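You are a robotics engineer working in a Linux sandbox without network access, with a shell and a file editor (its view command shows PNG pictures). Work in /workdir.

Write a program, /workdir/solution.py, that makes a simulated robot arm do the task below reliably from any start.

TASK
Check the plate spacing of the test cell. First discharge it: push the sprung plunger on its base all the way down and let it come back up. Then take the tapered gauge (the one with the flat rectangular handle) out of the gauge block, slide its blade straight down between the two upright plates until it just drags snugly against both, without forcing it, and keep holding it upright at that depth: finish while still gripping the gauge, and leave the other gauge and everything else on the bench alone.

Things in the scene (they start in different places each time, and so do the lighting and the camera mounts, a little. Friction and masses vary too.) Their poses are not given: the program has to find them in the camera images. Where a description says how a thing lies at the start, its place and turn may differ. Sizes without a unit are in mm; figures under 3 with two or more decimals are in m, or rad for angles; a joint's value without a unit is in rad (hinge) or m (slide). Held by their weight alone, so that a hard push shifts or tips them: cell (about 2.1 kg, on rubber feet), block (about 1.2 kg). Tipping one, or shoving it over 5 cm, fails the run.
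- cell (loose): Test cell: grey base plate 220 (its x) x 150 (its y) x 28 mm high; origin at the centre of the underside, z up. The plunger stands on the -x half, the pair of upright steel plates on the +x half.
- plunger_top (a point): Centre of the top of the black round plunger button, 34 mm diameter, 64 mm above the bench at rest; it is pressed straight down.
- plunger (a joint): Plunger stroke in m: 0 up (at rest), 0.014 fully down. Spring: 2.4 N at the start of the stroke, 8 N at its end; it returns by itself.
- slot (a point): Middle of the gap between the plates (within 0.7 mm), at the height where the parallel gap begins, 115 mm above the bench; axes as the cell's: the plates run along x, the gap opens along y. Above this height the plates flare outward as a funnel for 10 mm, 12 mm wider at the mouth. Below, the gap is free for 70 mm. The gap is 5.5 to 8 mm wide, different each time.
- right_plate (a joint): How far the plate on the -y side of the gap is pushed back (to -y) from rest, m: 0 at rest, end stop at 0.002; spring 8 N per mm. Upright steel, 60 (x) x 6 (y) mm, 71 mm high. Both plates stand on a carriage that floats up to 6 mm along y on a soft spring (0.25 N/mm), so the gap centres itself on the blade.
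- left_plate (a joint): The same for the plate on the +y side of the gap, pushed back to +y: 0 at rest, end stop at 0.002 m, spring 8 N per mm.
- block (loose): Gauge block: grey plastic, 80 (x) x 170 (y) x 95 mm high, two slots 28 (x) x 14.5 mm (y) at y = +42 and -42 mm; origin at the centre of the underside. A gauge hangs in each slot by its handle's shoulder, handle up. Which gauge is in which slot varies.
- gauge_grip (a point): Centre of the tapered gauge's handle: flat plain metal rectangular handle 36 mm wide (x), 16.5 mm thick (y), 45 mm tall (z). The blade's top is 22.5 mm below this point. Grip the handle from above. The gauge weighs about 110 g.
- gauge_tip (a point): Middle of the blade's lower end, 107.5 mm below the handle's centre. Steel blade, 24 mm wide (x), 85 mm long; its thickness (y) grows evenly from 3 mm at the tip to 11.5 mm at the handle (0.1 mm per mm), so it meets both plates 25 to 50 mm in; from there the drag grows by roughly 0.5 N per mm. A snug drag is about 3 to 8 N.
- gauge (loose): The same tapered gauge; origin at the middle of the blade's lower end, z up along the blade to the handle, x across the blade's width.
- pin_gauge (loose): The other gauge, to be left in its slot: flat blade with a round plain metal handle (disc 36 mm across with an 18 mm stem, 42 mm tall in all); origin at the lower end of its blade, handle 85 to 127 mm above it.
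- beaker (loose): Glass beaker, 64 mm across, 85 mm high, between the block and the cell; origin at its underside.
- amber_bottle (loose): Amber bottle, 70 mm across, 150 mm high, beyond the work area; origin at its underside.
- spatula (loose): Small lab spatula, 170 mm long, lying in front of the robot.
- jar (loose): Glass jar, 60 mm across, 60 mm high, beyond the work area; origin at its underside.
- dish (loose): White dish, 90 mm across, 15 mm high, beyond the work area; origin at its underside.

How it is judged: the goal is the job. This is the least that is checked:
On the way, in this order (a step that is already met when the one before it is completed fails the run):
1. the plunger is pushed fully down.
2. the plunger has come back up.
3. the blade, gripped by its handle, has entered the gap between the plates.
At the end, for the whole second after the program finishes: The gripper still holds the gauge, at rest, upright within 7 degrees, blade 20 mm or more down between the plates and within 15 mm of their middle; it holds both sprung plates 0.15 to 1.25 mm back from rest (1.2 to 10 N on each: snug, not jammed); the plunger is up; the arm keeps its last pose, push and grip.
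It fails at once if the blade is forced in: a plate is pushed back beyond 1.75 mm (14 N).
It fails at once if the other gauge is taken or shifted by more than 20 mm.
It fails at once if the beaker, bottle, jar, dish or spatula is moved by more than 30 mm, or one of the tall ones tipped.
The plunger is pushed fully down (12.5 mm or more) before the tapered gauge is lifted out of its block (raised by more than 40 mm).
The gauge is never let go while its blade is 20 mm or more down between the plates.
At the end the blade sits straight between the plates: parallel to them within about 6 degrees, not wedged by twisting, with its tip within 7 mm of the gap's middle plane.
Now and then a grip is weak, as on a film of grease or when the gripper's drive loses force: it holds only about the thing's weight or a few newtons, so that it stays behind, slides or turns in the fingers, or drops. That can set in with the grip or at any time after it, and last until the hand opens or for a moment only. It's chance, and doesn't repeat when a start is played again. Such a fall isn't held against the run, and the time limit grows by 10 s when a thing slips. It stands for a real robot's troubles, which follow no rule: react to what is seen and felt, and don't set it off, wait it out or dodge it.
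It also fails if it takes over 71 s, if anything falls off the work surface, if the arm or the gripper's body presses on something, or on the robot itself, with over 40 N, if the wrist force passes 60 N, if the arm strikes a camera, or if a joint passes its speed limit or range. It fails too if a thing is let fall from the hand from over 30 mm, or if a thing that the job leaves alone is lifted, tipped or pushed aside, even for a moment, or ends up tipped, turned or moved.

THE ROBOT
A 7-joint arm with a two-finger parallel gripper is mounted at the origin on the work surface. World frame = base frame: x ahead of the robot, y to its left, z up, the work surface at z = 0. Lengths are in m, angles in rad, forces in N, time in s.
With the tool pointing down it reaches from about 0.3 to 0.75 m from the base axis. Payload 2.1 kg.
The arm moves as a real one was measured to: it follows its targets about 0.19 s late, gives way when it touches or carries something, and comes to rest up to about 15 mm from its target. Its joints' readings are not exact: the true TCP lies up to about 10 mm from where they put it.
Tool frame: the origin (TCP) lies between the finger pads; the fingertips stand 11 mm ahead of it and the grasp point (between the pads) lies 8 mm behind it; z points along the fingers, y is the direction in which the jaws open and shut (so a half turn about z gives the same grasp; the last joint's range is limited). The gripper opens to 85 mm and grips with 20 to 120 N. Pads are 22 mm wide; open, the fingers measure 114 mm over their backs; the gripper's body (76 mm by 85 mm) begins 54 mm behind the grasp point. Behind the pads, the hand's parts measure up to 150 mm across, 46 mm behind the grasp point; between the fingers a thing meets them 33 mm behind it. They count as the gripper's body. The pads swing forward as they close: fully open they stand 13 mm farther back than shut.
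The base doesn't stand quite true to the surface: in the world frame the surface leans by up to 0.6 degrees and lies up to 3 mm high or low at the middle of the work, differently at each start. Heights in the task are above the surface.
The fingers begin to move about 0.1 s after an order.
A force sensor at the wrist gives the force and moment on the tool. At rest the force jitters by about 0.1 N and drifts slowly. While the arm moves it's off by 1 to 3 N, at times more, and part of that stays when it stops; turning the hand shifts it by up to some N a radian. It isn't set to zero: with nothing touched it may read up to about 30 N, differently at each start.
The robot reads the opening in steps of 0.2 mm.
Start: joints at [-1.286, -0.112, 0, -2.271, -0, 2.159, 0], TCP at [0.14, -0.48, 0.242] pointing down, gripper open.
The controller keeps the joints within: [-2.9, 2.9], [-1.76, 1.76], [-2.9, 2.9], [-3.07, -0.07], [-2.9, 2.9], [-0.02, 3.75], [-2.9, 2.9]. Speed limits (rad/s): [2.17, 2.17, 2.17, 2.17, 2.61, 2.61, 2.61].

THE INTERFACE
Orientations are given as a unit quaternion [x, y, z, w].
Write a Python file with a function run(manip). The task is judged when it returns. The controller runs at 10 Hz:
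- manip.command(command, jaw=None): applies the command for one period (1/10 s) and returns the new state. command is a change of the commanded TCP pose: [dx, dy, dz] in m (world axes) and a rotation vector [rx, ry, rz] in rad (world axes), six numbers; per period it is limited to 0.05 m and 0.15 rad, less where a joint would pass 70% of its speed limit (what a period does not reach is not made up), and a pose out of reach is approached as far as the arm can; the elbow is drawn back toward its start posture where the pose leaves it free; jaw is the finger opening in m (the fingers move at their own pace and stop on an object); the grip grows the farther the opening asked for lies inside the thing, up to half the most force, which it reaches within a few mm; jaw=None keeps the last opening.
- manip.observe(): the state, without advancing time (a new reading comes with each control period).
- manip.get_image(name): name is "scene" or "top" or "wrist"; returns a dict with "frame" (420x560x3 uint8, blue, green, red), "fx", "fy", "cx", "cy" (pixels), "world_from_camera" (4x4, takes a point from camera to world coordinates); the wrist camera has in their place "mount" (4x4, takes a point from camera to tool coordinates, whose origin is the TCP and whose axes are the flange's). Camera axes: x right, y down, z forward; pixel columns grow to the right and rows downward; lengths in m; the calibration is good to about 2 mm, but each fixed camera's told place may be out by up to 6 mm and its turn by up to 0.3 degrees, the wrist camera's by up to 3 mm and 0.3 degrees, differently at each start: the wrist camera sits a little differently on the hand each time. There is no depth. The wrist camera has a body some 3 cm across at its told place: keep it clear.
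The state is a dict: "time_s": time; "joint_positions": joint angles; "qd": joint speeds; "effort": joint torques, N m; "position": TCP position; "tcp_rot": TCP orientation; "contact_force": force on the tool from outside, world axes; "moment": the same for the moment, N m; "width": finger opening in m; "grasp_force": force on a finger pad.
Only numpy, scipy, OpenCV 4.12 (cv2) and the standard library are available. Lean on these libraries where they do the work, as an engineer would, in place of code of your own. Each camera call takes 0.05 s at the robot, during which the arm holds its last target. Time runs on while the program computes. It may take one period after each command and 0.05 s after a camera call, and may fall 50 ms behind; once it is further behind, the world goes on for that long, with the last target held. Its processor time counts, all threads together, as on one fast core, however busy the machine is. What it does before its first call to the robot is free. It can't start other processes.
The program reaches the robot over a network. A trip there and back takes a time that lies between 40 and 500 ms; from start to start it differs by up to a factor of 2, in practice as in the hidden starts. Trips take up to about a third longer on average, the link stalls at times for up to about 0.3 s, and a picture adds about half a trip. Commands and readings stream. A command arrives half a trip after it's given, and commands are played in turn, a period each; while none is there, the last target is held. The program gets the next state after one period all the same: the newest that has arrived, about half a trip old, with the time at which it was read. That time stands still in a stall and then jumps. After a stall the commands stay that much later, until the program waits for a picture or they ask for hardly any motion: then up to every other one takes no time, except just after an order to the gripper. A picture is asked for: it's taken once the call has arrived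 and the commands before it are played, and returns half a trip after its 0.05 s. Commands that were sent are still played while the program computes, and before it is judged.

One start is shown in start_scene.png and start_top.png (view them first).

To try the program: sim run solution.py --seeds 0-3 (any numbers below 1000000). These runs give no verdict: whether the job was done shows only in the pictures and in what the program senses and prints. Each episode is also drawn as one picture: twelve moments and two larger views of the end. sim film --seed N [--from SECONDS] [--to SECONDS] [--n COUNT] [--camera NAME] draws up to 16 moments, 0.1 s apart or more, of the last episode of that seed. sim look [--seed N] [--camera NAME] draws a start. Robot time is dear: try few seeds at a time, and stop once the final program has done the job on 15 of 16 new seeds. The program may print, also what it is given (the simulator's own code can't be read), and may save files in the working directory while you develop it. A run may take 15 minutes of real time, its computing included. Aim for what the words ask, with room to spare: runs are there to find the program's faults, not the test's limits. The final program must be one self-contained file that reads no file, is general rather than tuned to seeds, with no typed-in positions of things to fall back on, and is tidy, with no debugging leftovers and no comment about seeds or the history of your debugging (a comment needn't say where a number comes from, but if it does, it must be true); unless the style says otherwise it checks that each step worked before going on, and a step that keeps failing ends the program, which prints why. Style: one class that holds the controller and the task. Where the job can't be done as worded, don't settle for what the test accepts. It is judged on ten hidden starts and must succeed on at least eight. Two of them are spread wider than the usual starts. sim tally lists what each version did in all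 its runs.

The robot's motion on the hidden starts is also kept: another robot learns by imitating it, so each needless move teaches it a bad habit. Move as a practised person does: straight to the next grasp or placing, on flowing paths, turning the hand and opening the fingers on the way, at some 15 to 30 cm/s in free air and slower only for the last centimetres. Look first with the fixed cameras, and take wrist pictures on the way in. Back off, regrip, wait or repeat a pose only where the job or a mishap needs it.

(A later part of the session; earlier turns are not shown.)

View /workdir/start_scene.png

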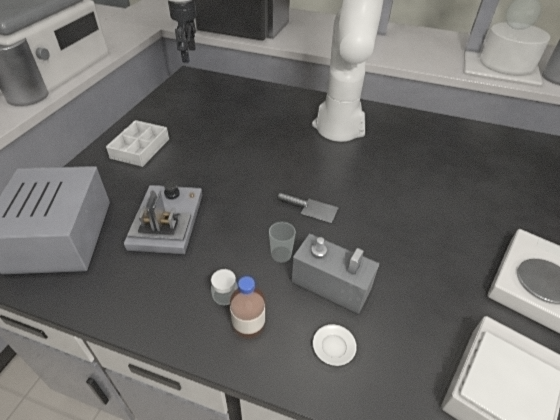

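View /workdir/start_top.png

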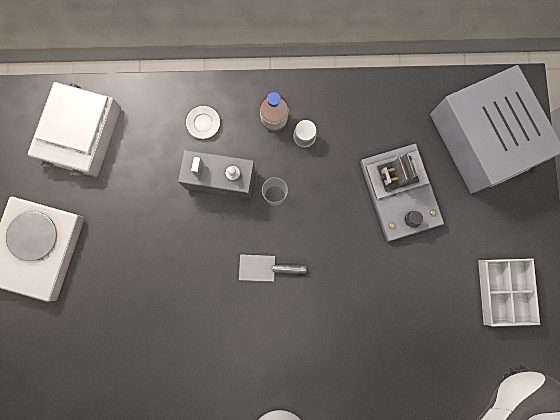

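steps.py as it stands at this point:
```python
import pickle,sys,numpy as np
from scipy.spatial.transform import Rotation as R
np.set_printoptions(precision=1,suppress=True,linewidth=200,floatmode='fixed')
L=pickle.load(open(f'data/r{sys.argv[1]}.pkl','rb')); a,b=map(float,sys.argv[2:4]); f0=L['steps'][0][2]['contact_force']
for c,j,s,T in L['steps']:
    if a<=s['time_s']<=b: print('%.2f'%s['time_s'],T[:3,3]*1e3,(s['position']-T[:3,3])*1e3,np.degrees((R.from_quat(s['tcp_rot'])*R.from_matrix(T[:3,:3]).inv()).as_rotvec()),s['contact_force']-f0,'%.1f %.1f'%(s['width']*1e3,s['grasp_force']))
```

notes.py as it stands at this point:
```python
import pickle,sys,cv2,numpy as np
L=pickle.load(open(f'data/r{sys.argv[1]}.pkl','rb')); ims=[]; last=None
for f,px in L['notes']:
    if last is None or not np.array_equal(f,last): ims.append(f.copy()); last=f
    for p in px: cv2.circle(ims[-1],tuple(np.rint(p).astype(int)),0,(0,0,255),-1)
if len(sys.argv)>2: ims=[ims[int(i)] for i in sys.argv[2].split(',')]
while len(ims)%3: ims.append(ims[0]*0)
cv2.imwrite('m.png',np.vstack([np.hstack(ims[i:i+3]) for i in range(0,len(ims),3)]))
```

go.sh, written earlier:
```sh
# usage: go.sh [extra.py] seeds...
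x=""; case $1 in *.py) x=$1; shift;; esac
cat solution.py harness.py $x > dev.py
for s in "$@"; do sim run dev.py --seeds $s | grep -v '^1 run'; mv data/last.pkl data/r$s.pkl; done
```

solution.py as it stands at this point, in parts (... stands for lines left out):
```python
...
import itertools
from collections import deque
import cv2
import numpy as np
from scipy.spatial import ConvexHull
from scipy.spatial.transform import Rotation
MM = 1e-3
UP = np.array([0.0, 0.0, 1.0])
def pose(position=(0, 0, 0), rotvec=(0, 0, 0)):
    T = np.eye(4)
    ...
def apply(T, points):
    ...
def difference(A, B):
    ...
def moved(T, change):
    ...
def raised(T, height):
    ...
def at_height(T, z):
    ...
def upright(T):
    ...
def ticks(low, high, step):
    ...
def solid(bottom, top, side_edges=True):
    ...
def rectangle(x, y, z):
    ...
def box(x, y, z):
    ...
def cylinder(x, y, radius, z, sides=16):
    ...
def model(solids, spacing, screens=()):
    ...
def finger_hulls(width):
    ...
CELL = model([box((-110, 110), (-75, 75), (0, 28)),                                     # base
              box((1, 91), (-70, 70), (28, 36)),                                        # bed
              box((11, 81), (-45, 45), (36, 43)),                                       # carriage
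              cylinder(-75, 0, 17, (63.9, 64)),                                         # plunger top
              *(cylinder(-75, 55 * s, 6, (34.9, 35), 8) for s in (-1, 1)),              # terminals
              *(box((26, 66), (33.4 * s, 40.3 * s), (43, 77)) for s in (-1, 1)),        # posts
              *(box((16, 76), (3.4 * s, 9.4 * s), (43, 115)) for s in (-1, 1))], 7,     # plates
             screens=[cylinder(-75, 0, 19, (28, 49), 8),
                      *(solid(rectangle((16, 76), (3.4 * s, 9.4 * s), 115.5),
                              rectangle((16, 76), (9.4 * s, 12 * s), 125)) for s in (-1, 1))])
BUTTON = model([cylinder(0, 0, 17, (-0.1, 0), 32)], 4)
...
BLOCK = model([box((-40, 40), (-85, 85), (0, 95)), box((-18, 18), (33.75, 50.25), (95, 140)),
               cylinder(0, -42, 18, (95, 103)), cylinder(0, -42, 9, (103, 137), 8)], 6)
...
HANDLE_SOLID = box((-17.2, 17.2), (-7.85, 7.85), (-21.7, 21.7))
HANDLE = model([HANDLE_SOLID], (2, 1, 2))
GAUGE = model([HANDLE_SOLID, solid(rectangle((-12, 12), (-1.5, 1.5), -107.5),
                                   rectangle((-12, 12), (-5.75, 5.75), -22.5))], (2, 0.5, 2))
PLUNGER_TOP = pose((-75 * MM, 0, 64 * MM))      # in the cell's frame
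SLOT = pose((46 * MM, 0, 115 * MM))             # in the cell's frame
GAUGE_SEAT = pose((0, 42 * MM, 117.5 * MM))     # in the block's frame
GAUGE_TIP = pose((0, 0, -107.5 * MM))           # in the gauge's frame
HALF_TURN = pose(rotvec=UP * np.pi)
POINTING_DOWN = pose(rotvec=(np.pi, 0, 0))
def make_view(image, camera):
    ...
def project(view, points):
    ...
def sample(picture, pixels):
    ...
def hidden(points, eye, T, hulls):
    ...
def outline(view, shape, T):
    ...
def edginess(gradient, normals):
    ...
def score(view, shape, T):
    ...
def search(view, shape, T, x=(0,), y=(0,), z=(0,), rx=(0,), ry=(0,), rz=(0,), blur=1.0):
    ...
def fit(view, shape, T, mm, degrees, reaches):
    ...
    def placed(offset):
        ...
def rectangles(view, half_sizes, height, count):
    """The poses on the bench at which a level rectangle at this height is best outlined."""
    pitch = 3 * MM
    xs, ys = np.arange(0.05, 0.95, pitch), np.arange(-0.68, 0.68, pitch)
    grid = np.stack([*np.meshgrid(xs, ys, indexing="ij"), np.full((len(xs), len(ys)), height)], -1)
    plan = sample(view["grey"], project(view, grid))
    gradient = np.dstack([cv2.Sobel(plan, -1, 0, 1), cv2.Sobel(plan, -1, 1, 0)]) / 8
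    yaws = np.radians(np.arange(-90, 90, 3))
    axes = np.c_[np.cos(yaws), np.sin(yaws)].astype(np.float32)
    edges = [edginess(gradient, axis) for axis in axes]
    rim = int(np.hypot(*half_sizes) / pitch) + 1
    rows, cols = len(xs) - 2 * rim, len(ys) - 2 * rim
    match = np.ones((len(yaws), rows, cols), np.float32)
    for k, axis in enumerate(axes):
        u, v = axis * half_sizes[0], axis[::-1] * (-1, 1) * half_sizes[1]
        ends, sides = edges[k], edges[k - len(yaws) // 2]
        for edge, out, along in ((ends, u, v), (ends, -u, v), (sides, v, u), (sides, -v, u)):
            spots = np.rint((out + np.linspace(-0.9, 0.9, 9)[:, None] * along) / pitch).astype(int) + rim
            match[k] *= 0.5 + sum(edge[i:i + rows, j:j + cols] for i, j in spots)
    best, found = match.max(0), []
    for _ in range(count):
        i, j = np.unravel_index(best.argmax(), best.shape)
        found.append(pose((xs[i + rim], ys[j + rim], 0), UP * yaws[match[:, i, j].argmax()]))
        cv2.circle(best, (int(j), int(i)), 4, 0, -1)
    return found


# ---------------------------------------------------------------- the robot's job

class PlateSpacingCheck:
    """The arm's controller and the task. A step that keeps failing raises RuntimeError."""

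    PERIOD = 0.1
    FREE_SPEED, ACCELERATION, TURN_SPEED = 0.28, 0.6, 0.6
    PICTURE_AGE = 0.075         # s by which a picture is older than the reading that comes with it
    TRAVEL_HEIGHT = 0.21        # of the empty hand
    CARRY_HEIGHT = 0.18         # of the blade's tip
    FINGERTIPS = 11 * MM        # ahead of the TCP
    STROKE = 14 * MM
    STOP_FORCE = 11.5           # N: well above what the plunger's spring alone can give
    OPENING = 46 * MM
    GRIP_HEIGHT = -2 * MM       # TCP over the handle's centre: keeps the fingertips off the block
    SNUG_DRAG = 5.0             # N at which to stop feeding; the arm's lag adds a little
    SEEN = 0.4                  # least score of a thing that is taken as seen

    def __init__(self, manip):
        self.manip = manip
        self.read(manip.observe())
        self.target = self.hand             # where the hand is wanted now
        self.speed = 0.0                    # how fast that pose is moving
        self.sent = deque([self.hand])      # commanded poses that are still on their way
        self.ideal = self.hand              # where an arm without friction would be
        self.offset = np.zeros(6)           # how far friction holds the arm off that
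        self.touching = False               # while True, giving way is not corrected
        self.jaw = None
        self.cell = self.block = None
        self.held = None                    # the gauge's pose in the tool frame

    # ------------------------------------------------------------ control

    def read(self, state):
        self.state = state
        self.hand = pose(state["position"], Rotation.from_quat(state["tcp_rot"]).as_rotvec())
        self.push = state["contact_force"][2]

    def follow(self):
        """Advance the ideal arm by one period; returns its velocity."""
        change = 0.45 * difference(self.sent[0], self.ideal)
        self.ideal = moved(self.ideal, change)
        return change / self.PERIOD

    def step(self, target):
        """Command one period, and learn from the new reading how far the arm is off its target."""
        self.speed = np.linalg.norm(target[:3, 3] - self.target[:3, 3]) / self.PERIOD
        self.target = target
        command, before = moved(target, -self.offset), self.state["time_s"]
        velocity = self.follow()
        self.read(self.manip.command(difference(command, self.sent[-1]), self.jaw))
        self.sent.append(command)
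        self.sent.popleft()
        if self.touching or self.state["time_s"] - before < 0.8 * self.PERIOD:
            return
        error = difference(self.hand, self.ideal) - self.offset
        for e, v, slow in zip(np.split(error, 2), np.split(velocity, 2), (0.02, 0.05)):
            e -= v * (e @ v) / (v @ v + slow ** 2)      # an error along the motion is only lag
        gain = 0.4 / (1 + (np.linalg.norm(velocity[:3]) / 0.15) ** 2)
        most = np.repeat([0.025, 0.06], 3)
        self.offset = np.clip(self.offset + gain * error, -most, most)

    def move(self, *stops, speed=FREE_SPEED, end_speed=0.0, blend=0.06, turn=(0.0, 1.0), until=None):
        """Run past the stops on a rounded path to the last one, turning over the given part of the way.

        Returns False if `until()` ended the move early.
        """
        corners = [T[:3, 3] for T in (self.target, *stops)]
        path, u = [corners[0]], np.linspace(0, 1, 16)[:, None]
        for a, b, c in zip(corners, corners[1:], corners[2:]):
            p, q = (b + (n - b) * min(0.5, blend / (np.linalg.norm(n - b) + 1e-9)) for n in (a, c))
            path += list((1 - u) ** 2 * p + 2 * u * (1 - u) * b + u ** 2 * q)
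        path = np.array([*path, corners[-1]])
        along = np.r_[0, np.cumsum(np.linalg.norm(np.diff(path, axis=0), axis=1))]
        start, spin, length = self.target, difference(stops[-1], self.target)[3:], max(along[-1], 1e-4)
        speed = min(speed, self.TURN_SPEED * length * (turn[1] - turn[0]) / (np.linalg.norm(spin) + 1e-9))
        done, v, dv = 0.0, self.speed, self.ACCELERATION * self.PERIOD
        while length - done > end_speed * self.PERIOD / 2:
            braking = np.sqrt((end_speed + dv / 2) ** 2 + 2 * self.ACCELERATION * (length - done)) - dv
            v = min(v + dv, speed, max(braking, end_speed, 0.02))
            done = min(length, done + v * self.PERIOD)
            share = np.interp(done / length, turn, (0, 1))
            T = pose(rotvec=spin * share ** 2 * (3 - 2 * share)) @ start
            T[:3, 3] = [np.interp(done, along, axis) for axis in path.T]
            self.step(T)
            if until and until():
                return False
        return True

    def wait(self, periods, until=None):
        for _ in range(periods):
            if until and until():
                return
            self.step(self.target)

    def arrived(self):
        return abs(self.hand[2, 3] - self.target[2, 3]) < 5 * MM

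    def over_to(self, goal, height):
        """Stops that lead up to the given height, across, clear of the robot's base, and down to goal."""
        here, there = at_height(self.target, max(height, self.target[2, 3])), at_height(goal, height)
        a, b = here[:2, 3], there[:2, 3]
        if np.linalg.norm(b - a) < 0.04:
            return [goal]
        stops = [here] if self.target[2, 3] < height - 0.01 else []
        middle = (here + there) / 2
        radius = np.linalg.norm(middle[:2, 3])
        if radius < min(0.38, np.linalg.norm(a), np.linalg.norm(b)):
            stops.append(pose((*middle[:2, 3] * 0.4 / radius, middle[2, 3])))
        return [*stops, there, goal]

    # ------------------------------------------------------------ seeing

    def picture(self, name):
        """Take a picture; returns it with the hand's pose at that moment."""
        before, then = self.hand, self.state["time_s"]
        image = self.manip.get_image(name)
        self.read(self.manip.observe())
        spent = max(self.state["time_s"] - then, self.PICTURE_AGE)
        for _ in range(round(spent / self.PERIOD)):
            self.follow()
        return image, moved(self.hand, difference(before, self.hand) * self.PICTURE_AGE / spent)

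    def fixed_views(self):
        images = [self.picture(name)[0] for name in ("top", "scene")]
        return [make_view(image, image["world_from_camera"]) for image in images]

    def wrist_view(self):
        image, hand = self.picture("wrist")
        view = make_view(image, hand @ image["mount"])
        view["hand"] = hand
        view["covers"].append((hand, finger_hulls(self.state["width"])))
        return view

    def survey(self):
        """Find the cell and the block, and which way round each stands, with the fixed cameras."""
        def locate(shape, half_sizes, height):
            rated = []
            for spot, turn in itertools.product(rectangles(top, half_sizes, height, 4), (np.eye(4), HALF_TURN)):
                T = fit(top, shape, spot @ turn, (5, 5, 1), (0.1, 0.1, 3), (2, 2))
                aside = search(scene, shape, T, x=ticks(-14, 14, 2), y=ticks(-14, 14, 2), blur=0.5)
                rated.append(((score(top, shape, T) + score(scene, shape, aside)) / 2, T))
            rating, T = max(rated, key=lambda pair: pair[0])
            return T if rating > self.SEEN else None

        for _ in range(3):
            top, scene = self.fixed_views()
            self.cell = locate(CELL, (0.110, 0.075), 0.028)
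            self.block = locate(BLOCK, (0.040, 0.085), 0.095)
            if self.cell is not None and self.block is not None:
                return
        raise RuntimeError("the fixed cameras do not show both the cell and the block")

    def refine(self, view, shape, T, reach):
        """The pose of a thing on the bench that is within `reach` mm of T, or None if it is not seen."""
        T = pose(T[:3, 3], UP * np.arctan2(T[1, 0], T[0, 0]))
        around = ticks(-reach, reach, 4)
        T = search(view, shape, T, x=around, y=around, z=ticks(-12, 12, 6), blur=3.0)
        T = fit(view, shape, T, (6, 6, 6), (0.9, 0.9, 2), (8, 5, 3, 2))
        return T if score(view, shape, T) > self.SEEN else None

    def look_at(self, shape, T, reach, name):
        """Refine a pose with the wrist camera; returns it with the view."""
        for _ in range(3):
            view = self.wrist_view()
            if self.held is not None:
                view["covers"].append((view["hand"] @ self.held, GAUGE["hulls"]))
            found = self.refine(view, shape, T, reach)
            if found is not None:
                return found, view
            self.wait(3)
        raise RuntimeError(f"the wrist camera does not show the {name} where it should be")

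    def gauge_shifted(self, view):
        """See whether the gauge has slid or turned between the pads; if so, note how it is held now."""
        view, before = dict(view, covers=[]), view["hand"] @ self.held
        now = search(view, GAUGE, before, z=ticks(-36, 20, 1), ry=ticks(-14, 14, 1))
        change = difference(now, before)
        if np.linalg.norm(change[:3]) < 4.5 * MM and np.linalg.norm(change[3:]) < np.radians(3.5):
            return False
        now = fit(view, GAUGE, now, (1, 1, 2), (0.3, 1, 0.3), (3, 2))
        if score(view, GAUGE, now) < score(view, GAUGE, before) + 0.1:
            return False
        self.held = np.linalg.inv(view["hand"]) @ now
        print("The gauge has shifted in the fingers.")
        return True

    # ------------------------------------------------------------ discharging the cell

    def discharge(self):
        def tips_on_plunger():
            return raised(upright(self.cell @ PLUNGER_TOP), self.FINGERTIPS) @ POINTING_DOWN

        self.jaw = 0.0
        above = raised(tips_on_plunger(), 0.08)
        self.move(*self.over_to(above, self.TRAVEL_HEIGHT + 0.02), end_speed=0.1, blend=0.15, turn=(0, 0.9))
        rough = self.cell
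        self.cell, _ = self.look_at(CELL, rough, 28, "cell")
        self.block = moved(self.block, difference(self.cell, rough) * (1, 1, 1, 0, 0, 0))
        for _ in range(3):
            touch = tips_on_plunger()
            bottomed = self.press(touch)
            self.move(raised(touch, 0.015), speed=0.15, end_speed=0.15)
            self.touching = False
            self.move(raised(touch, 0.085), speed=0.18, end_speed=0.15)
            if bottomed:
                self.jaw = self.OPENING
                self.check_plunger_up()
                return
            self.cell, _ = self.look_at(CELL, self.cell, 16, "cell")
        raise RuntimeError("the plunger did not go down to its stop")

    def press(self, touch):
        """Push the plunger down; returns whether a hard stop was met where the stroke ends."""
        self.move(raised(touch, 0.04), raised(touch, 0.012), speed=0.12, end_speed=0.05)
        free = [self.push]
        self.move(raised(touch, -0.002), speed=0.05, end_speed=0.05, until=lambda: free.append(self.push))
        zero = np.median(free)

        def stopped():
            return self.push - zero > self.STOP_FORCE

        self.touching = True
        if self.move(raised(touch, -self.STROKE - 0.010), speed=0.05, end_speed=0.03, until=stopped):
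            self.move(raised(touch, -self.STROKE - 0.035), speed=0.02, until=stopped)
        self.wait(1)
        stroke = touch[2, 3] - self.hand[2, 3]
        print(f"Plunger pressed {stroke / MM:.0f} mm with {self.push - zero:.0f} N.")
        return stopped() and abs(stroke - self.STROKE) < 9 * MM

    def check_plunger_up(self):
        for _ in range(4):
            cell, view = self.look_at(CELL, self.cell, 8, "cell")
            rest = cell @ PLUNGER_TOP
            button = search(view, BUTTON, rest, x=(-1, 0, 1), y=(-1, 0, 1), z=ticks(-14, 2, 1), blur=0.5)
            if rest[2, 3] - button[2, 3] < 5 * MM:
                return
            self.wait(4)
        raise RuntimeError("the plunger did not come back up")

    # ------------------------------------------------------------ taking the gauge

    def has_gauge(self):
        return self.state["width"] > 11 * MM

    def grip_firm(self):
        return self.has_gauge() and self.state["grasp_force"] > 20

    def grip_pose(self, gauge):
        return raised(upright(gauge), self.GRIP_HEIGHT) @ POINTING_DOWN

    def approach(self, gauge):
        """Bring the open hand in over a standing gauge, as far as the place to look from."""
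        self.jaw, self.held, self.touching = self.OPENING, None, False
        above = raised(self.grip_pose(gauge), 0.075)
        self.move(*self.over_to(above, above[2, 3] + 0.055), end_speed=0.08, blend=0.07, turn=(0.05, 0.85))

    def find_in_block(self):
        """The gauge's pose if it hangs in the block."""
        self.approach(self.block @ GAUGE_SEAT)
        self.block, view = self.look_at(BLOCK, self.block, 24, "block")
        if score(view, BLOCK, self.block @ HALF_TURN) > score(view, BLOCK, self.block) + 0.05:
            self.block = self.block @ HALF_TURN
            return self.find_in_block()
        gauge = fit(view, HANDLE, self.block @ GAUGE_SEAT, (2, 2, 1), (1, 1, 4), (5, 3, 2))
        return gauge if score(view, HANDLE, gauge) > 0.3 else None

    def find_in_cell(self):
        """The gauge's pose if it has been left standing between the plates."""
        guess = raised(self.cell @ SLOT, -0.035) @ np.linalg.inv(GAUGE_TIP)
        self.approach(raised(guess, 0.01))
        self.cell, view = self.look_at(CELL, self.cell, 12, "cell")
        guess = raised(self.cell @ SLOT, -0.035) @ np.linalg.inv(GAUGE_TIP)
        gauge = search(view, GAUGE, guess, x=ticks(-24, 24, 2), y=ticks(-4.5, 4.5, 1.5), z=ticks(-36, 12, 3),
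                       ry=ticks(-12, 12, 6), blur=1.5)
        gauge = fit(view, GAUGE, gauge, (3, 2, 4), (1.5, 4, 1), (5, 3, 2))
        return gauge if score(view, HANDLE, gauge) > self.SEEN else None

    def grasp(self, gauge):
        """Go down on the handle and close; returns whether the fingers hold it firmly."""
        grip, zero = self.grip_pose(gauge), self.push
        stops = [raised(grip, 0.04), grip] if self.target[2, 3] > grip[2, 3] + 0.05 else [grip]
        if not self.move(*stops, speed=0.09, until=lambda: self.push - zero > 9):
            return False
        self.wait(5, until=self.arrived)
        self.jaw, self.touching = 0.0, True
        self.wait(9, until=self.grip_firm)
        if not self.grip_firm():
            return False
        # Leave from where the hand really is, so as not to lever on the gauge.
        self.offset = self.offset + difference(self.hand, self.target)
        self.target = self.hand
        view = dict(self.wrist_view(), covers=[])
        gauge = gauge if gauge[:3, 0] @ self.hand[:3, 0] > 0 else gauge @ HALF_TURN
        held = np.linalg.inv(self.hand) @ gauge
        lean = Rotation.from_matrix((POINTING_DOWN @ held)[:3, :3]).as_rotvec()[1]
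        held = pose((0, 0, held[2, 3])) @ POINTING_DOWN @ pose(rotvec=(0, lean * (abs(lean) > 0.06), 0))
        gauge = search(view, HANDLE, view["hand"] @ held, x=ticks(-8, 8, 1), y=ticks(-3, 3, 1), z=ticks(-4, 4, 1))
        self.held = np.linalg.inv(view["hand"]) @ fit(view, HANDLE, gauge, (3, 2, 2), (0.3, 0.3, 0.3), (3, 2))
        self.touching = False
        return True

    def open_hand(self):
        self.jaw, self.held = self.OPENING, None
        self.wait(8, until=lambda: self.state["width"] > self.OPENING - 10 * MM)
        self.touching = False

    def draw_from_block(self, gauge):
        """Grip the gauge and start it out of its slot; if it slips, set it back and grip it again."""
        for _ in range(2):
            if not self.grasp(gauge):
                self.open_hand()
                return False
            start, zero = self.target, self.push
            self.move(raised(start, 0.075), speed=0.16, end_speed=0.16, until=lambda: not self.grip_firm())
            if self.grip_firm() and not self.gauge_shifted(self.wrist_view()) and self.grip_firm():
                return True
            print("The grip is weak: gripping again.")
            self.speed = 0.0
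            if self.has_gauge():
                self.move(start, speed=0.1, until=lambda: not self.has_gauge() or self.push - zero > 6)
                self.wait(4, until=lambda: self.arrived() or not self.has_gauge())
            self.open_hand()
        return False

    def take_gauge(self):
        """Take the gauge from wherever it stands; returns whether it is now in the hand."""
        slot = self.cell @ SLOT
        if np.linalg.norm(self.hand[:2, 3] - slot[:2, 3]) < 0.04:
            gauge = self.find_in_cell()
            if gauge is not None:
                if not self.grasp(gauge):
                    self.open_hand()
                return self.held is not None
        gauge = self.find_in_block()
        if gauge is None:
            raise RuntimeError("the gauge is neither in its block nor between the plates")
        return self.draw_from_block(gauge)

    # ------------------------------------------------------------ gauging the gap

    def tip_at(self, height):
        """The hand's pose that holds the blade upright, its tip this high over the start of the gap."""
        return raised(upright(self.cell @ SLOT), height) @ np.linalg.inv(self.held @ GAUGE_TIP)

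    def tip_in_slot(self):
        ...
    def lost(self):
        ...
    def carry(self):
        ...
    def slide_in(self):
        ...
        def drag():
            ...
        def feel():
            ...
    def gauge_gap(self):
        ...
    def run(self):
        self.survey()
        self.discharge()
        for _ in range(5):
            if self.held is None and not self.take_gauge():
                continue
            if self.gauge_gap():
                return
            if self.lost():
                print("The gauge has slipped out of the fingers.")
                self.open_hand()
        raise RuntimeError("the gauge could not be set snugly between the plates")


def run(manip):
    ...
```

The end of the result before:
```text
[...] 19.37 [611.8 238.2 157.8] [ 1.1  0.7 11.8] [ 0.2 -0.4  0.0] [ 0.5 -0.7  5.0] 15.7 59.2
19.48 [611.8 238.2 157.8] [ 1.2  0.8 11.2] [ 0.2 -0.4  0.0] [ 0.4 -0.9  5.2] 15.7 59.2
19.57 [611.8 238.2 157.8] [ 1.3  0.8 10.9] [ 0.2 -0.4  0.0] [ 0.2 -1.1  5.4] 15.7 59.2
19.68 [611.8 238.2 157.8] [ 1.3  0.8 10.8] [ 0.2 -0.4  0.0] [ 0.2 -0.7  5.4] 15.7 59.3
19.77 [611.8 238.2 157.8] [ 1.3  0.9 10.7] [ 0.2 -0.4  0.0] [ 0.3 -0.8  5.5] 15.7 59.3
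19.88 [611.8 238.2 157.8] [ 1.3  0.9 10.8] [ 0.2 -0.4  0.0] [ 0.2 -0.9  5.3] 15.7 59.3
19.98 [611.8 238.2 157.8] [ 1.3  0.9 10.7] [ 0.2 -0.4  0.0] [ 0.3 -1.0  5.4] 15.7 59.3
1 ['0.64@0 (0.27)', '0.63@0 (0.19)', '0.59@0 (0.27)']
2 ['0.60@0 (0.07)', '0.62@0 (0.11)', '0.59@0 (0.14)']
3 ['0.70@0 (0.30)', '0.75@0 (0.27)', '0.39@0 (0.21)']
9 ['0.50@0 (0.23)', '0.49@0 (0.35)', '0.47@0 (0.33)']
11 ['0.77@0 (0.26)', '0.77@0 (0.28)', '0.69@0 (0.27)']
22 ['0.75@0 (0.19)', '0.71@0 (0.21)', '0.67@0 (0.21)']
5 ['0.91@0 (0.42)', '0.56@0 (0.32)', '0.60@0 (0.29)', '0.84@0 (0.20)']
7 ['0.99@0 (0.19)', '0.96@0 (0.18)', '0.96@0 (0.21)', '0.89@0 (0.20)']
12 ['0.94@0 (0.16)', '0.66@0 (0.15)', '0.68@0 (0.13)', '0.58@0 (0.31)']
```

```bash
cd /workdir; python3 - <<'E'
s=open('solution.py').read()
a=s.index('    def gauge_shifted'); b=s.index('    # ------------------------------------------------------------ discharging')
s=s[:a]+'''    def between_pads(self, view):
        """The pattern of cross edges down the strip of the picture that lies between the pads."""
        u, v = np.rint(project(view, view["hand"][:3, 3])).astype(int)
        return np.tanh(view["gradient"][v - 45:, u - 16:u + 16, 1].mean(1, keepdims=True))

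    def gauge_shifted(self, view):
        """See whether the gauge has slid or turned between the pads; if so, note how it is held now."""
        pattern, margin = self.between_pads(view), 15
        match = cv2.matchTemplate(pattern, self.pattern[margin:-margin], cv2.TM_CCOEFF_NORMED)
        if abs(match.argmax() - margin) <= 3 and match.max() > 0.3:
            return False
        view, before = dict(view, covers=[]), view["hand"] @ self.held
        now = search(view, GAUGE, before, z=ticks(-36, 20, 1), ry=ticks(-14, 14, 1))
        now = fit(view, GAUGE, now, (1, 1, 2), (0.3, 1, 0.3), (3, 2))
        if score(view, GAUGE, now) < score(view, GAUGE, before) + 0.1:
            return False
        self.held, self.pattern = np.linalg.inv(view["hand"]) @ now, pattern
        shift = np.linalg.norm(difference(now @ GAUGE_TIP, before @ GAUGE_TIP)[:3])
        print(f"The gauge has shifted in the fingers, its tip by {shift / MM:.0f} mm.")
        return shift > 5 * MM

'''+s[b:]
s=s.replace('''(0.3, 0.3, 0.3), (3, 2))
        self.touching = False''','''(0.3, 0.3, 0.3), (3, 2))
        self.pattern, self.touching = self.between_pads(view), False''')
s=s.replace('''# the gauge's pose in the tool frame
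''','''# the gauge's pose in the tool frame
        self.pattern = None                 # how it then looked between the pads
''')
open('solution.py','w').write(s)
E
cat > mkinj.sh <<'E'
# mkinj.sh delay steps jaw
cat > inj.py <<F
_c0=_M.command; _n=[0,0]
def _c(s,c,jaw=None):
    t=_cur[0]
    if t.held is not None: _n[0]+=1
    if _n[0]>$1 and _n[1]<$2:
        if jaw>0: _n[1]=999
        else: _n[1]+=1; jaw=$3
    return _c0(s,c,jaw)
_M.command=_c
F
E
sh mkinj.sh 42 200 0.0163; sh go.sh inj.py 6; python3 steps.py 6 13 25 | awk 'NR%2==0'; sh mkinj.sh 17 3 0.03; sh go.sh inj.py 8
```

```text
seed 6: ran (20.25 s, 0.44 s of it while the program computed)
  peaks (forces smoothed over 0.04 s; joint_speed as a share of its limit): {'wrist_N': 17.45, 'joint_speed': 0.27}
  printed:
       t3.4 CELL [ 551.7 -272.1    6.2   -0.8   -0.6   -6. ] in hand  0.71
    Plunger pressed 12 mm with 16 N.
       t6.4 CELL [ 556.8 -265.3   11.8   -1.    -1.3   -5.3] in hand  0.69
       t9.2 BLOCK [547.9 300.9  13.4  -0.   -1.2  -2.7] in hand  0.65
       t9.2 HANDLE [547.1 343.3 131.2   1.2  -1.6  -0.2] in hand [  19.4  -11.6   88.6 -179.3    2.    -1.8] 0.51
       t10.9 HANDLE [547.1 343.7 126.9  -0.7  -0.5  -0.2] in hand [  -4.5   -0.     1.9 -180.    -0.    -0.1] 0.53
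       t15.3 CELL [ 555.5 -271.1    8.3   -1.3   -0.3   -5.7] in hand  0.75
    Blade 48 mm down with 6.9 N of drag, 2.3 mm along and -0.4 mm across from the middle, leaning 0.5 degrees.
    Done: the gauge is held snugly between the plates.
       weak: [] 0
seed 6 drawn, picture: /workdir/pics/film_38_6.png
13.11 [577.4  19.0 296.1] [ -5.0 104.5  -5.2] [-1.2  1.4  1.6] [-5.1 -1.3 -0.6] 15.7 59.0
13.31 [581.9 -36.9 296.1] [ -8.6 104.0  -3.8] [-0.9  1.4  1.6] [-5.2 -2.9 -2.1] 15.7 59.0
13.51 [586.3 -92.7 296.1] [-11.5 104.6  -3.0] [-0.6  1.3  1.3] [-5.9  0.7 -2.2] 15.7 58.9
13.70 [ 590.7 -148.5  296.1] [-16.3 107.3  -2.5] [-0.2  1.1  1.0] [-5.6 -1.4 -1.8] 15.7 58.9
13.91 [ 595.2 -204.3  296.1] [-23.1 106.9  -0.5] [0.2 0.6 0.4] [-6.1 -1.3 -1.2] 15.7 58.9
14.11 [ 599.2 -254.9  293.9] [-23.0 103.7   3.2] [ 0.4 -0.1 -0.1] [-7.0 -0.8 -0.0] 15.7 58.9
14.31 [ 600.8 -275.7  277.1] [-16.8  69.6  19.1] [ 0.2 -1.0 -0.3] [-5.8  0.2 -0.5] 15.7 58.9
14.51 [ 600.8 -275.7  266.1] [-10.7  21.0  25.9] [ 0.1 -1.1 -0.4] [-5.2 -1.7 -0.2] 15.7 58.9
15.00 [ 600.8 -275.7  256.1] [-2.4  3.6  6.1] [0.6 0.5 0.3] [-5.6 -1.0 -0.8] 15.7 59.0
15.20 [ 600.8 -275.7  248.1] [-1.3  5.4 11.7] [0.8 0.6 0.4] [-4.8 -0.4 -1.2] 15.7 59.0
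15.54 [ 604.3 -274.1  241.2] [-2.1 -0.0  9.3] [0.9 0.4 0.2] [-5.6 -1.1 -1.3] 15.7 59.0
15.74 [ 605.2 -273.6  233.2] [ 0.5  0.3 13.2] [0.9 0.0 0.3] [-4.9 -0.8 -0.7] 15.7 59.0
15.94 [ 605.4 -273.5  225.2] [ 2.3  1.3 12.6] [ 0.8 -0.2  0.5] [-5.9 -1.2 -1.0] 16.4 10.9
16.14 [ 605.4 -273.5  217.2] [ 1.7  0.4 11.6] [ 0.5 -0.1  0.3] [-5.5 -1.1 -0.9] 16.4 10.8
16.34 [ 605.4 -273.5  210.9] [ 0.3 -0.1  9.1] [0.3 0.0 0.2] [-5.3 -1.4 -1.7] 16.4 10.8
16.54 [ 605.4 -273.5  205.9] [-0.2  0.2  6.7] [0.2 0.0 0.1] [-5.1 -1.2 -1.2] 16.4 10.8
16.74 [ 605.4 -273.5  200.9] [-0.1  0.6  6.8] [0.1 0.0 0.0] [-4.9 -1.1 -1.2] 16.4 10.8
16.94 [ 605.4 -273.5  195.9] [-0.1  0.6  7.2] [ 0.1 -0.0  0.0] [-5.1 -0.9 -0.7] 16.4 10.8
17.05 [ 605.4 -273.5  190.9] [-0.1  0.5  9.6] [ 0.0 -0.0  0.0] [-5.5 -1.1 -0.6] 16.4 10.9
17.34 [ 605.4 -273.5  185.9] [ 0.2  0.2 11.0] [ 0.0 -0.1  0.0] [-5.6 -0.5  0.8] 16.4 11.1
17.53 [ 605.4 -273.5  181.5] [ 0.3  0.2 14.1] [-0.0 -0.2  0.0] [-5.0 -0.3  1.3] 16.4 11.1
17.74 [ 605.4 -273.5  177.5] [ 0.6  0.1 14.4] [-0.1 -0.3  0.0] [-5.5 -0.7  3.0] 16.4 11.3
17.94 [ 605.4 -273.5  174.6] [ 1.0 -0.0 14.1] [-0.1 -0.3  0.0] [-5.7 -0.8  3.8] 16.4 11.5
18.14 [ 605.4 -273.5  173.6] [ 1.1 -0.2 13.2] [-0.2 -0.4  0.0] [-5.5 -0.6  5.0] 16.4 11.6
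18.34 [ 605.4 -273.5  173.6] [ 1.3 -0.2 12.0] [-0.2 -0.4  0.0] [-6.1 -0.6  5.4] 16.4 11.6
18.54 [ 605.4 -273.5  173.6] [ 1.3 -0.2 11.6] [-0.2 -0.5  0.0] [-6.0 -0.2  6.1] 16.4 11.7
seed 8: ran (32.12 s, 2.82 s of it while the program computed)
  peaks (forces smoothed over 0.04 s; joint_speed as a share of its limit): {'wrist_N': 17.02, 'joint_speed': 0.26}
  printed:
       t3.8 CELL [ 504.5 -206.6    2.8   -1.    -0.4   12.9] in hand  0.69
    Plunger pressed 11 mm with 15 N.
       t6.6 CELL [ 507.6 -200.7    6.    -0.3   -1.    13.6] in hand  0.68
       t8.7 BLOCK [ 568.2  208.8    6.2    0.3    1.2 -173.6] in hand  0.67
       t8.7 HANDLE [ 570.2  168.   124.6   -0.1    0.8 -171.8] in hand [  14.1   -3.3   94.5 -179.3   -1.3  178.5] 0.64
       t10.3 HANDLE [567.4 169.6 124.   -0.2  -0.1   8.1] in hand [  -4.6    1.7   -2.8 -180.    -0.     0.1] 0.48
    The gauge has slipped out of the fingers.
       t13.7 CELL [ 506.4 -205.9    5.    -1.4   -0.3   13.1] in hand  0.76
       t13.7 GAUGE [ 526.9 -199.4  158.    -1.9   -2.7   12. ] in hand [-22.3   7.7 119.1 177.9   3.2   1.4] 0.41
       t18.4 CELL [ 505.9 -205.3    2.4   -1.6   -0.2   13.1] in hand  0.76
       t18.4 GAUGE [ 535.1 -194.4  150.9   -1.2    1.1   13.2] in hand [-17.7  -1.   98.  178.8  -2.8   0.1] 0.46
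       t23.1 CELL [ 506.6 -204.9    4.8   -1.5   -0.3   13.2] in hand  0.77
       t23.1 GAUGE [ 524.5 -190.3  185.9    0.5  -12.5   14.5] in hand [ -26.5   -8.2   60.  -179.    11.2   -1. ] 0.40
       t27.3 CELL [ 505.7 -204.5    3.4   -1.5   -0.3   13.1] in hand  0.76
       t27.3 GAUGE [ 523.  -190.1  183.6   -2.3  -12.4   12.8] in hand [-23.2 -11.7  64.  178.6  11.3   1.8] 0.43
    Stopped: the gauge could not be set snugly between the plates.
       weak: [(16.4, 0.0)] 1
seed 8 drawn, picture: /workdir/pics/film_39_8.png
```

```bash
cd /workdir; python3 steps.py 8 11 16 | awk 'NR%2==0';  python3 notes.py 8 3,4,5
```

View /workdir/m.png

View /workdir/pics/film_39_8.png

```text
11.46 [572.0 171.8 232.5] [  1.4  -5.1 -40.6] [-0.6 -1.0 -0.4] [ 7.5  0.9 -2.3] 15.7 59.8
11.66 [570.9 152.1 280.5] [  3.8  15.1 -69.1] [-0.5 -0.4 -0.4] [ 8.6  0.7 -3.3] 15.7 59.7
11.86 [567.9  97.3 287.8] [  9.3  59.2 -27.1] [-0.5 -0.6 -0.8] [8.3 2.9 0.0] 15.7 59.7
12.06 [564.9  41.4 287.8] [11.8 67.7  0.4] [-0.6 -0.9 -1.3] [10.0  1.1 -1.4] 15.7 59.8
12.26 [561.9 -14.5 287.8] [11.4 61.3 -2.3] [-0.6 -0.2 -1.8] [6.9 0.6 0.2] 15.7 59.7
12.46 [558.8 -70.4 287.8] [ 8.2 59.2 -7.4] [-0.6  0.6 -1.7] [ 9.2  0.6 -0.4] 15.7 59.7
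12.66 [ 555.8 -126.4  287.8] [ 5.9 59.9 -5.6] [-0.5  0.5 -1.2] [7.7 1.1 0.6] 30.0 0.0
12.86 [ 553.1 -175.0  284.8] [-0.3 53.5 -0.7] [-0.3  0.4 -0.5] [ 9.8 -0.1  0.2] 24.2 0.0
13.06 [ 552.3 -189.8  277.9] [-9.4 20.0  7.8] [-0.0  0.1 -0.4] [ 8.4 -0.3  0.2] 0.0 0.0
13.26 [ 552.3 -189.8  277.9] [-13.4  -1.8   2.4] [ 0.3  0.4 -0.3] [ 8.1  0.4 -0.6] 20.8 0.0
13.46 [ 552.3 -189.8  277.9] [-8.9 -0.1 -0.5] [0.3 0.6 0.0] [ 7.8  1.4 -0.1] 45.9 0.0
14.40 [ 545.7 -192.9  265.8] [2.8 5.0 9.8] [0.2 0.6 0.5] [ 8.5  1.4 -0.2] 45.9 0.0
14.60 [ 541.0 -194.5  248.5] [ 8.0  5.1 23.9] [0.1 0.4 0.5] [8.6 1.8 0.9] 45.9 0.0
14.75 [ 536.4 -196.1  231.2] [10.8  3.7 29.4] [0.0 0.3 0.3] [ 8.5  1.6 -0.6] 45.9 0.0
15.00 [ 532.2 -197.6  213.7] [ 8.7  1.6 23.1] [ 0.0  0.4 -0.0] [7.9 0.8 0.7] 45.9 0.0
15.20 [ 528.8 -198.8  196.1] [ 7.3  1.8 24.5] [0.0 0.3 0.0] [ 8.1  1.6 -0.5] 45.9 0.0
15.40 [ 527.0 -199.4  178.2] [ 4.3  1.6 25.5] [0.0 0.1 0.1] [ 7.9  2.0 -0.7] 45.9 0.0
15.60 [ 526.9 -199.4  162.3] [ 1.0  1.0 23.9] [0.0 0.0 0.1] [ 8.0  1.4 -0.0] 45.9 0.0
15.80 [ 526.9 -199.4  157.1] [-0.1  1.0 12.2] [0.0 0.0 0.0] [ 8.4  0.5 -0.3] 45.9 0.0
16.00 [ 526.9 -199.4  156.0] [0.2 0.9 3.9] [0.0 0.1 0.0] [ 8.4  1.3 -0.7] 45.9 0.0
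```

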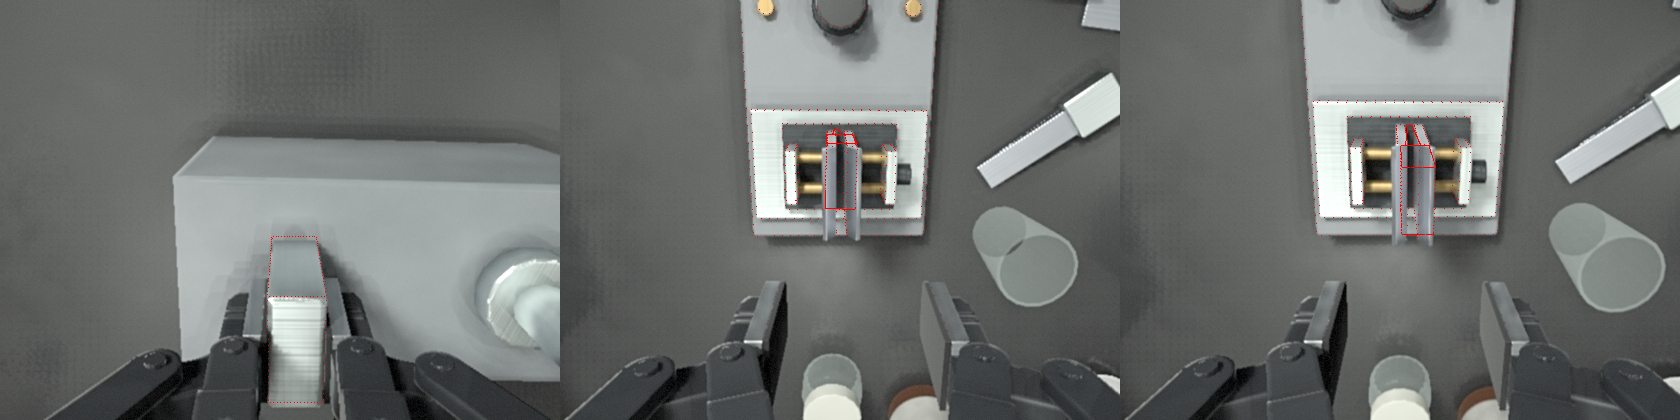

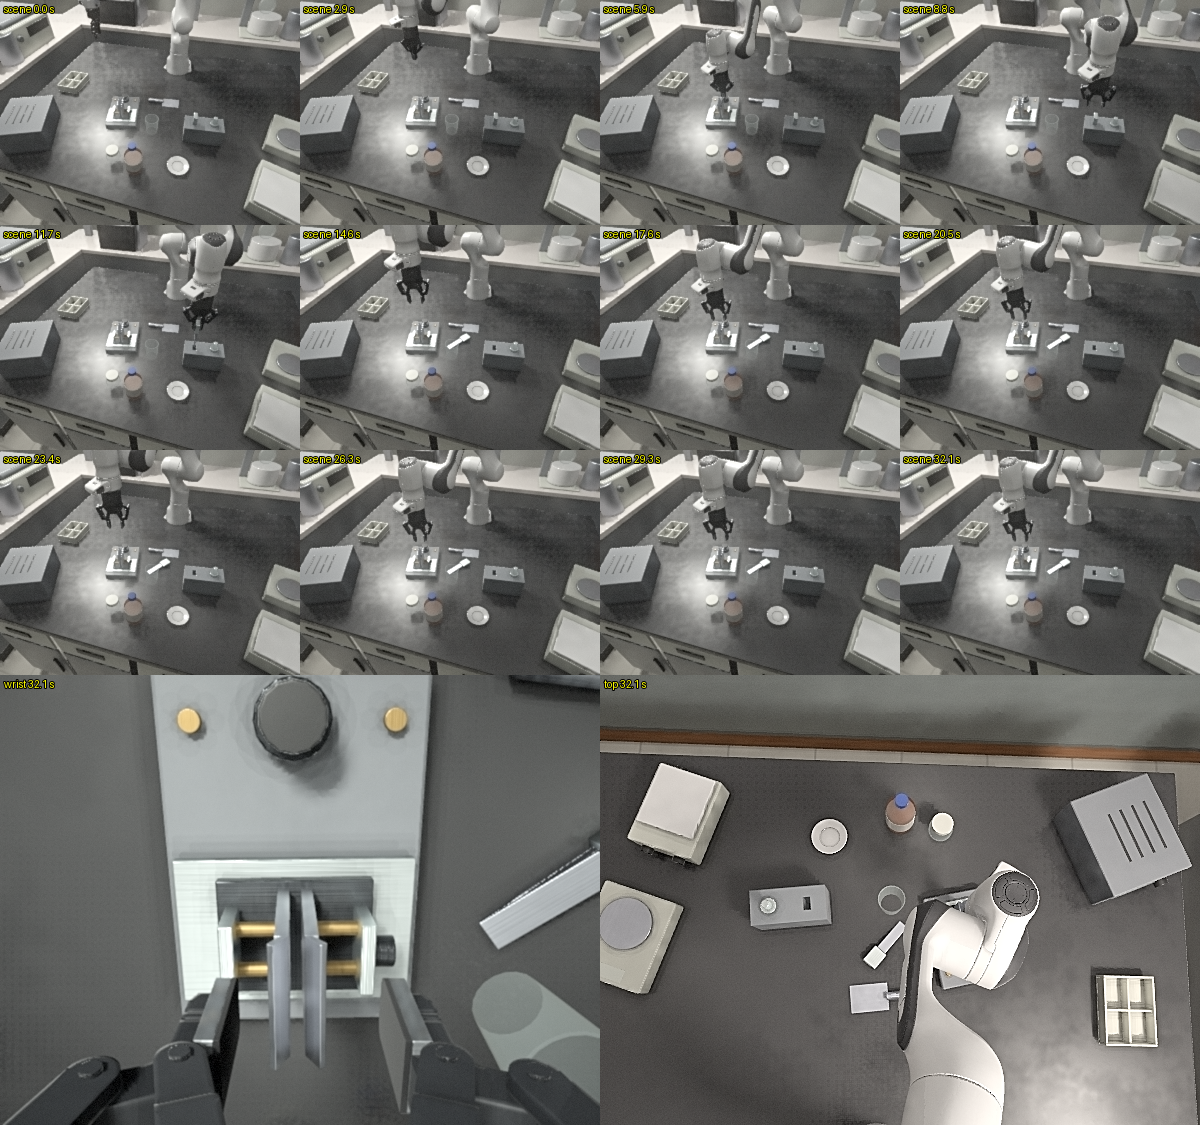

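```bash
cd /workdir; python3 - <<'E'
s=open('solution.py').read()
def rep(a,b):
    global s
    assert s.count(a)==1,a
    s=s.replace(a,b)
# latency: no queue
rep('''        self.sent = deque([self.hand])      # commanded poses that are still on their way
''','''        self.sent = deque([self.hand])      # commanded poses whose effect has not been read yet
''')
rep('''    def fixed_views(self):
        images = [self.picture(name)[0] for name in ("top", "scene")]
        return [make_view(image, image["world_from_camera"]) for image in images]
''','''    def fixed_views(self):
        """Pictures from the fixed cameras; the time that they take tells how slow the link is."""
        views, waits = [], []
        for name in ("top", "scene"):
            asked = self.state["time_s"]
            image, _ = self.picture(name)
            views.append(make_view(image, image["world_from_camera"]))
            waits.append(self.state["time_s"] - asked)
        trip = (min(waits) - 0.05) / 1.5
        self.sent = deque([self.sent[-1]] * max(1, round(trip / self.PERIOD)))
        return views
''')
a=s.index('    def find_in_block'); b=s.index('    def open_hand')
s=s[:a]+'''    def find_in_block(self):
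        """Look for the gauge in its slot in the block; returns its pose."""
        for _ in range(3):
            self.approach(self.block @ GAUGE_SEAT)
            self.block, view = self.look_at(BLOCK, self.block, 24, "block")
            if score(view, BLOCK, self.block @ HALF_TURN) > score(view, BLOCK, self.block) + 0.05:
                self.block = self.block @ HALF_TURN
                continue
            gauge = fit(view, HANDLE, self.block @ GAUGE_SEAT, (2, 2, 1), (1, 1, 4), (5, 3, 2))
            if score(view, HANDLE, gauge) > 0.3:
                return upright(gauge)
        raise RuntimeError("the tapered gauge is not in its block")

    def find_in_cell(self):
        """Look for the gauge standing between the plates; returns its pose."""
        standing = SLOT @ pose(UP * -0.035) @ np.linalg.inv(GAUGE_TIP)
        self.approach(self.cell @ standing)
        for _ in range(3):
            self.wait(4, until=self.arrived)
            self.cell, view = self.look_at(CELL, self.cell, 12, "cell")
            gauge = search(view, HANDLE, self.cell @ standing, x=ticks(-24, 24, 2), y=ticks(-4, 4, 2),
                           z=ticks(-36, 12, 4), ry=(-7, 0, 7), blur=1.5)
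            gauge = fit(view, GAUGE, gauge, (3, 2, 4), (1.5, 4, 1), (5, 3, 2))
            if score(view, HANDLE, gauge) > 0.48:
                return gauge
        raise RuntimeError("the gauge has fallen and does not stand between the plates")

    def grasp(self, gauge):
        """Go down on the handle and close; returns whether the fingers hold it firmly."""
        grip, zero = self.grip_pose(gauge), self.push
        stops = [raised(grip, 0.04), grip] if self.target[2, 3] > grip[2, 3] + 0.05 else [grip]
        if not self.move(*stops, speed=0.09, turn=(0, 0.6), until=lambda: self.push - zero > 9):
            return False
        self.wait(8, until=self.arrived)
        self.jaw, self.touching = 0.0, True
        self.wait(14, until=self.grip_firm)
        if not self.grip_firm():
            self.open_hand()
            return False
        # Leave from where the hand really is, so as not to lever on the gauge.
        self.offset = self.offset + difference(self.hand, self.target)
        self.target, self.touching = self.hand, False
        view = dict(self.wrist_view(), covers=[])
        hand = view["hand"]
        lean = np.arcsin(gauge[:3, 2] @ hand[:3, 0])
        gauge = hand @ POINTING_DOWN @ pose(UP * (gauge[2, 3] - hand[2, 3]), (0, lean, 0))
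        gauge = search(view, HANDLE, gauge, x=ticks(-8, 8, 1), y=ticks(-3, 3, 1), z=ticks(-4, 4, 1))
        self.held = np.linalg.inv(hand) @ fit(view, HANDLE, gauge, (3, 2, 2), (0.3, 0.3, 0.3), (3, 2))
        self.pattern = self.between_pads(view)
        return True

'''+s[b:]
rep("self.wait(8, until=lambda: self.state","self.wait(12, until=lambda: self.state")
rep('''            if not self.grasp(gauge):
                self.open_hand()
                return False
            start''','''            if not self.grasp(gauge):
                return False
            start''')
a=s.index('    def take_gauge'); b=s.index('    # ------------------------------------------------------------ gauging')
s=s[:a]+'''    def take_gauge(self):
        """Take the gauge from where it stands; returns whether it is now in the hand."""
        return self.grasp(self.find_in_cell()) if self.left_in_cell else self.draw_from_block(self.find_in_block())

    def note_loss(self):
        """The gauge has left the fingers: it can be taken again if it has dropped upright into a slot."""
        print("The gauge has slipped out of the fingers.")
        to_gap, to_seat = (np.linalg.norm(T[:2, 3] - self.hand[:2, 3])
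                           for T in (self.cell @ SLOT, self.block @ GAUGE_SEAT))
        if min(to_gap, to_seat) > 0.025:
            raise RuntimeError("the gauge fell on the way, and its handle can no longer be gripped from above")
        self.left_in_cell = to_gap < to_seat
        self.open_hand()

'''+s[b:]
rep('''                print("The gauge has slipped out of the fingers.")
                self.open_hand()
        raise''','''                self.note_loss()
        raise''')
rep('''        self.cell = self.block = None
''','''        self.cell = self.block = None
        self.left_in_cell = False           # whether the gauge has slipped into the gap
''')
rep("SNUG_DRAG = 5.0 ","SNUG_DRAG = 4.6 ")
open('solution.py','w').write(s)
E
cat > t7.py <<'E'
from solution import *
import pickle,glob
for f in sorted(glob.glob('data/r*.pkl')):
    L=pickle.load(open(f,'rb')); P=L['pics']; W=[p for p in P if p[0]=='wrist']
    top=make_view(P[0][1],P[0][1]['world_from_camera'])
    cell=max((fit(top,CELL,r@t,(5,5,1),(.1,.1,3),(2,2)) for r in rectangles(top,(.11,.075),.028,1) for t in (np.eye(4),HALF_TURN)),key=lambda T:score(top,CELL,T))
    for _,im,a,s in W[:2]:
        H=lambda s:pose(s['position'],Rotation.from_quat(s['tcp_rot']).as_rotvec())
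        h=moved(H(s),difference(H(a),H(s))*.075/(s['time_s']-a['time_s'])); v=make_view(im,h@im['mount']); v['covers']=[(h,finger_hulls(s['width']))]
        c=PlateSpacingCheck.refine(PlateSpacingCheck,v,CELL,cell,28); d=(c[:3,3]-cell[:3,3])*1e3; cell=c
    rest=cell@PLUNGER_TOP
    b=search(v, BUTTON, rest, x=(-1, 0, 1), y=(-1, 0, 1), z=ticks(-14, 2, 1), blur=0.5)
    print(f,(difference(b,rest)[:3]*1e3).round(1),[round(float(max(score(v,BUTTON,raised(rest,z*MM)@pose((x*MM,y*MM,0))) for x in(-1,0,1) for y in (-1,0,1))),2) for z in (2,0,-2,-6,-10,-14)])
E
python3 t7.py
cat > mkinj.sh <<'E'
# mkinj.sh condition steps jaw
cat > inj.py <<F
_c0=_M.command; _n=[0,0]
def _c(s,c,jaw=None):
    t=_cur[0]
    if t.held is not None and not _n[0]:
        tip=t.tip_in_slot()*1e3
        if $1: _n[0]=1; print('   inject',t.state['time_s'],tip)
    if _n[0] and _n[1]<$2:
        if jaw>0: _n[1]=999
        else: _n[1]+=1; jaw=$3
    return _c0(s,c,jaw)
_M.command=_c
F
E
sh mkinj.sh "abs(tip[1])<5 and tip[2]<22" 3 0.018; sh go.sh inj.py 13;  sh mkinj.sh "abs(tip[1])<5 and tip[2]<-12" 300 0.0165; sh go.sh inj.py 14
```

```text
data/r1.pkl [-1.  -0.4  1. ] [0.59, 0.58, 0.57, 0.45, 0.3, 0.22]
data/r11.pkl [ 0. -0. -2.] [0.54, 0.6, 0.63, 0.52, 0.31, 0.23]
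data/r12.pkl [-1.   0.3 -0. ] [0.56, 0.64, 0.63, 0.49, 0.28, 0.25]
data/r2.pkl [0. 0. 0.] [0.73, 0.74, 0.7, 0.55, 0.34, 0.3]
data/r22.pkl [ 1.   0.1 -1. ] [0.51, 0.49, 0.5, 0.5, 0.35, 0.27]
data/r3.pkl [-0.9 -1.1  0. ] [0.6, 0.7, 0.66, 0.57, 0.45, 0.26]
data/r4.pkl [-1.3 -0.6  2. ] [0.61, 0.54, 0.53, 0.51, 0.25, 0.19]
data/r5.pkl [-1.1  0.2  2. ] [0.74, 0.71, 0.65, 0.57, 0.3, 0.27]
data/r6.pkl [-1.   0.1 -0. ] [0.64, 0.72, 0.71, 0.61, 0.34, 0.23]
data/r7.pkl [ 1.1 -0.2 -3. ] [0.44, 0.48, 0.54, 0.5, 0.42, 0.23]
data/r8.pkl [-1.  -0.2 -0. ] [0.49, 0.53, 0.51, 0.55, 0.32, 0.27]
data/r9.pkl [-1.  -0.2  2. ] [0.67, 0.6, 0.64, 0.49, 0.25, 0.21]
seed 13: ran (25.69 s, 0.5 s of it while the program computed)
  peaks (forces smoothed over 0.04 s; joint_speed as a share of its limit): {'wrist_N': 15.68, 'joint_speed': 0.33}
  printed:
       t4.3 CELL [575.8 278.    8.9   0.4  -1.  -10.9] in hand  0.69
    Plunger pressed 15 mm with 15 N.
       t7.2 CELL [574.7 280.2   8.2   0.4  -1.1 -10.8] in hand  0.70
       t9.7 BLOCK [ 503.8 -174.9    9.3    0.8    0.8  168.1] in hand  0.61
       t9.7 HANDLE [ 494.3 -214.   127.5    0.7   -0.2  168.1] in hand [   7.1    3.5   93.5 -179.2   -0.1  179.8] 0.56
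       t11.4 HANDLE [ 494.7 -213.1  125.4    0.2    0.1  -12. ] in hand [  -0.9   -0.6    0.6 -180.    -0.1    0. ] 0.65
       t15.1 CELL [577.4 275.6   5.6   0.2  -1.2 -10.9] in hand  0.72
       inject 15.4167 [ 1.01 -0.48 19.61]
    The gauge has slipped out of the fingers.
       t17.7 CELL [577.  275.5   5.3  -0.1  -1.1 -10.9] in hand  0.66
       t17.7 GAUGE [623.5 266.6 192.4  -0.2   0.6 -11. ] in hand [ -1.1   2.8  67.7 179.1  -1.7  -0.1] 0.59
       t19.4 HANDLE [622.8 267.7 192.3   0.    0.5 -11. ] in hand [  -0.9   -0.6   -0.5 -179.9   -0.3    0. ] 0.67
       t21.3 CELL [576.7 275.3   5.6  -0.1  -1.  -10.8] in hand  0.72
    Blade 42 mm down with 7.3 N of drag, 2.0 mm along and 1.9 mm across from the middle, leaning 0.6 degrees.
    Done: the gauge is held snugly between the plates.
       weak: [] 0
seed 13 drawn, picture: /workdir/pics/film_40_13.png
seed 14: ran (23.21 s, 0.31 s of it while the program computed)
  peaks (forces smoothed over 0.04 s; joint_speed as a share of its limit): {'wrist_N': 15.62, 'joint_speed': 0.39}
  printed:
       t4.1 CELL [619.6 271.9   3.1  -0.6   0.   16.5] in hand  0.63
    Plunger pressed 13 mm with 15 N.
       t6.8 CELL [618.6 274.6   6.2  -0.9  -1.4  16.6] in hand  0.64
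       t9.6 BLOCK [ 630.8 -300.3   10.4    1.4    0.5 -165.8] in hand  0.60
       t9.6 HANDLE [ 639.5 -338.5  128.5    1.5   -0.1 -164.2] in hand [  -0.9    5.7   84.6 -178.    -0.9  178.4] 0.43
       t11.2 HANDLE [ 641.5 -337.2  124.5    0.2    0.    16.1] in hand [  1.1   0.3   3.2 180.   -0.2  -0. ] 0.53
       t15.5 CELL [621.3 270.    3.9  -1.5  -1.7  16.4] in hand  0.69
       inject 16.3667 [  2.12  -0.88 -12.81]
       t21.9 GAUGE [658.  284.7 138.6   0.   -0.3  16.3] in hand [  0.8   0.3   3.9 179.9  -0.2   0.1] 0.40
    Blade 88 mm down with 6.0 N of drag, -2.4 mm along and 1.1 mm across from the middle, leaning 0.3 degrees.
    Done: the gauge is held snugly between the plates.
       weak: [] 0
seed 14 drawn, picture: /workdir/pics/film_41_14.png
```

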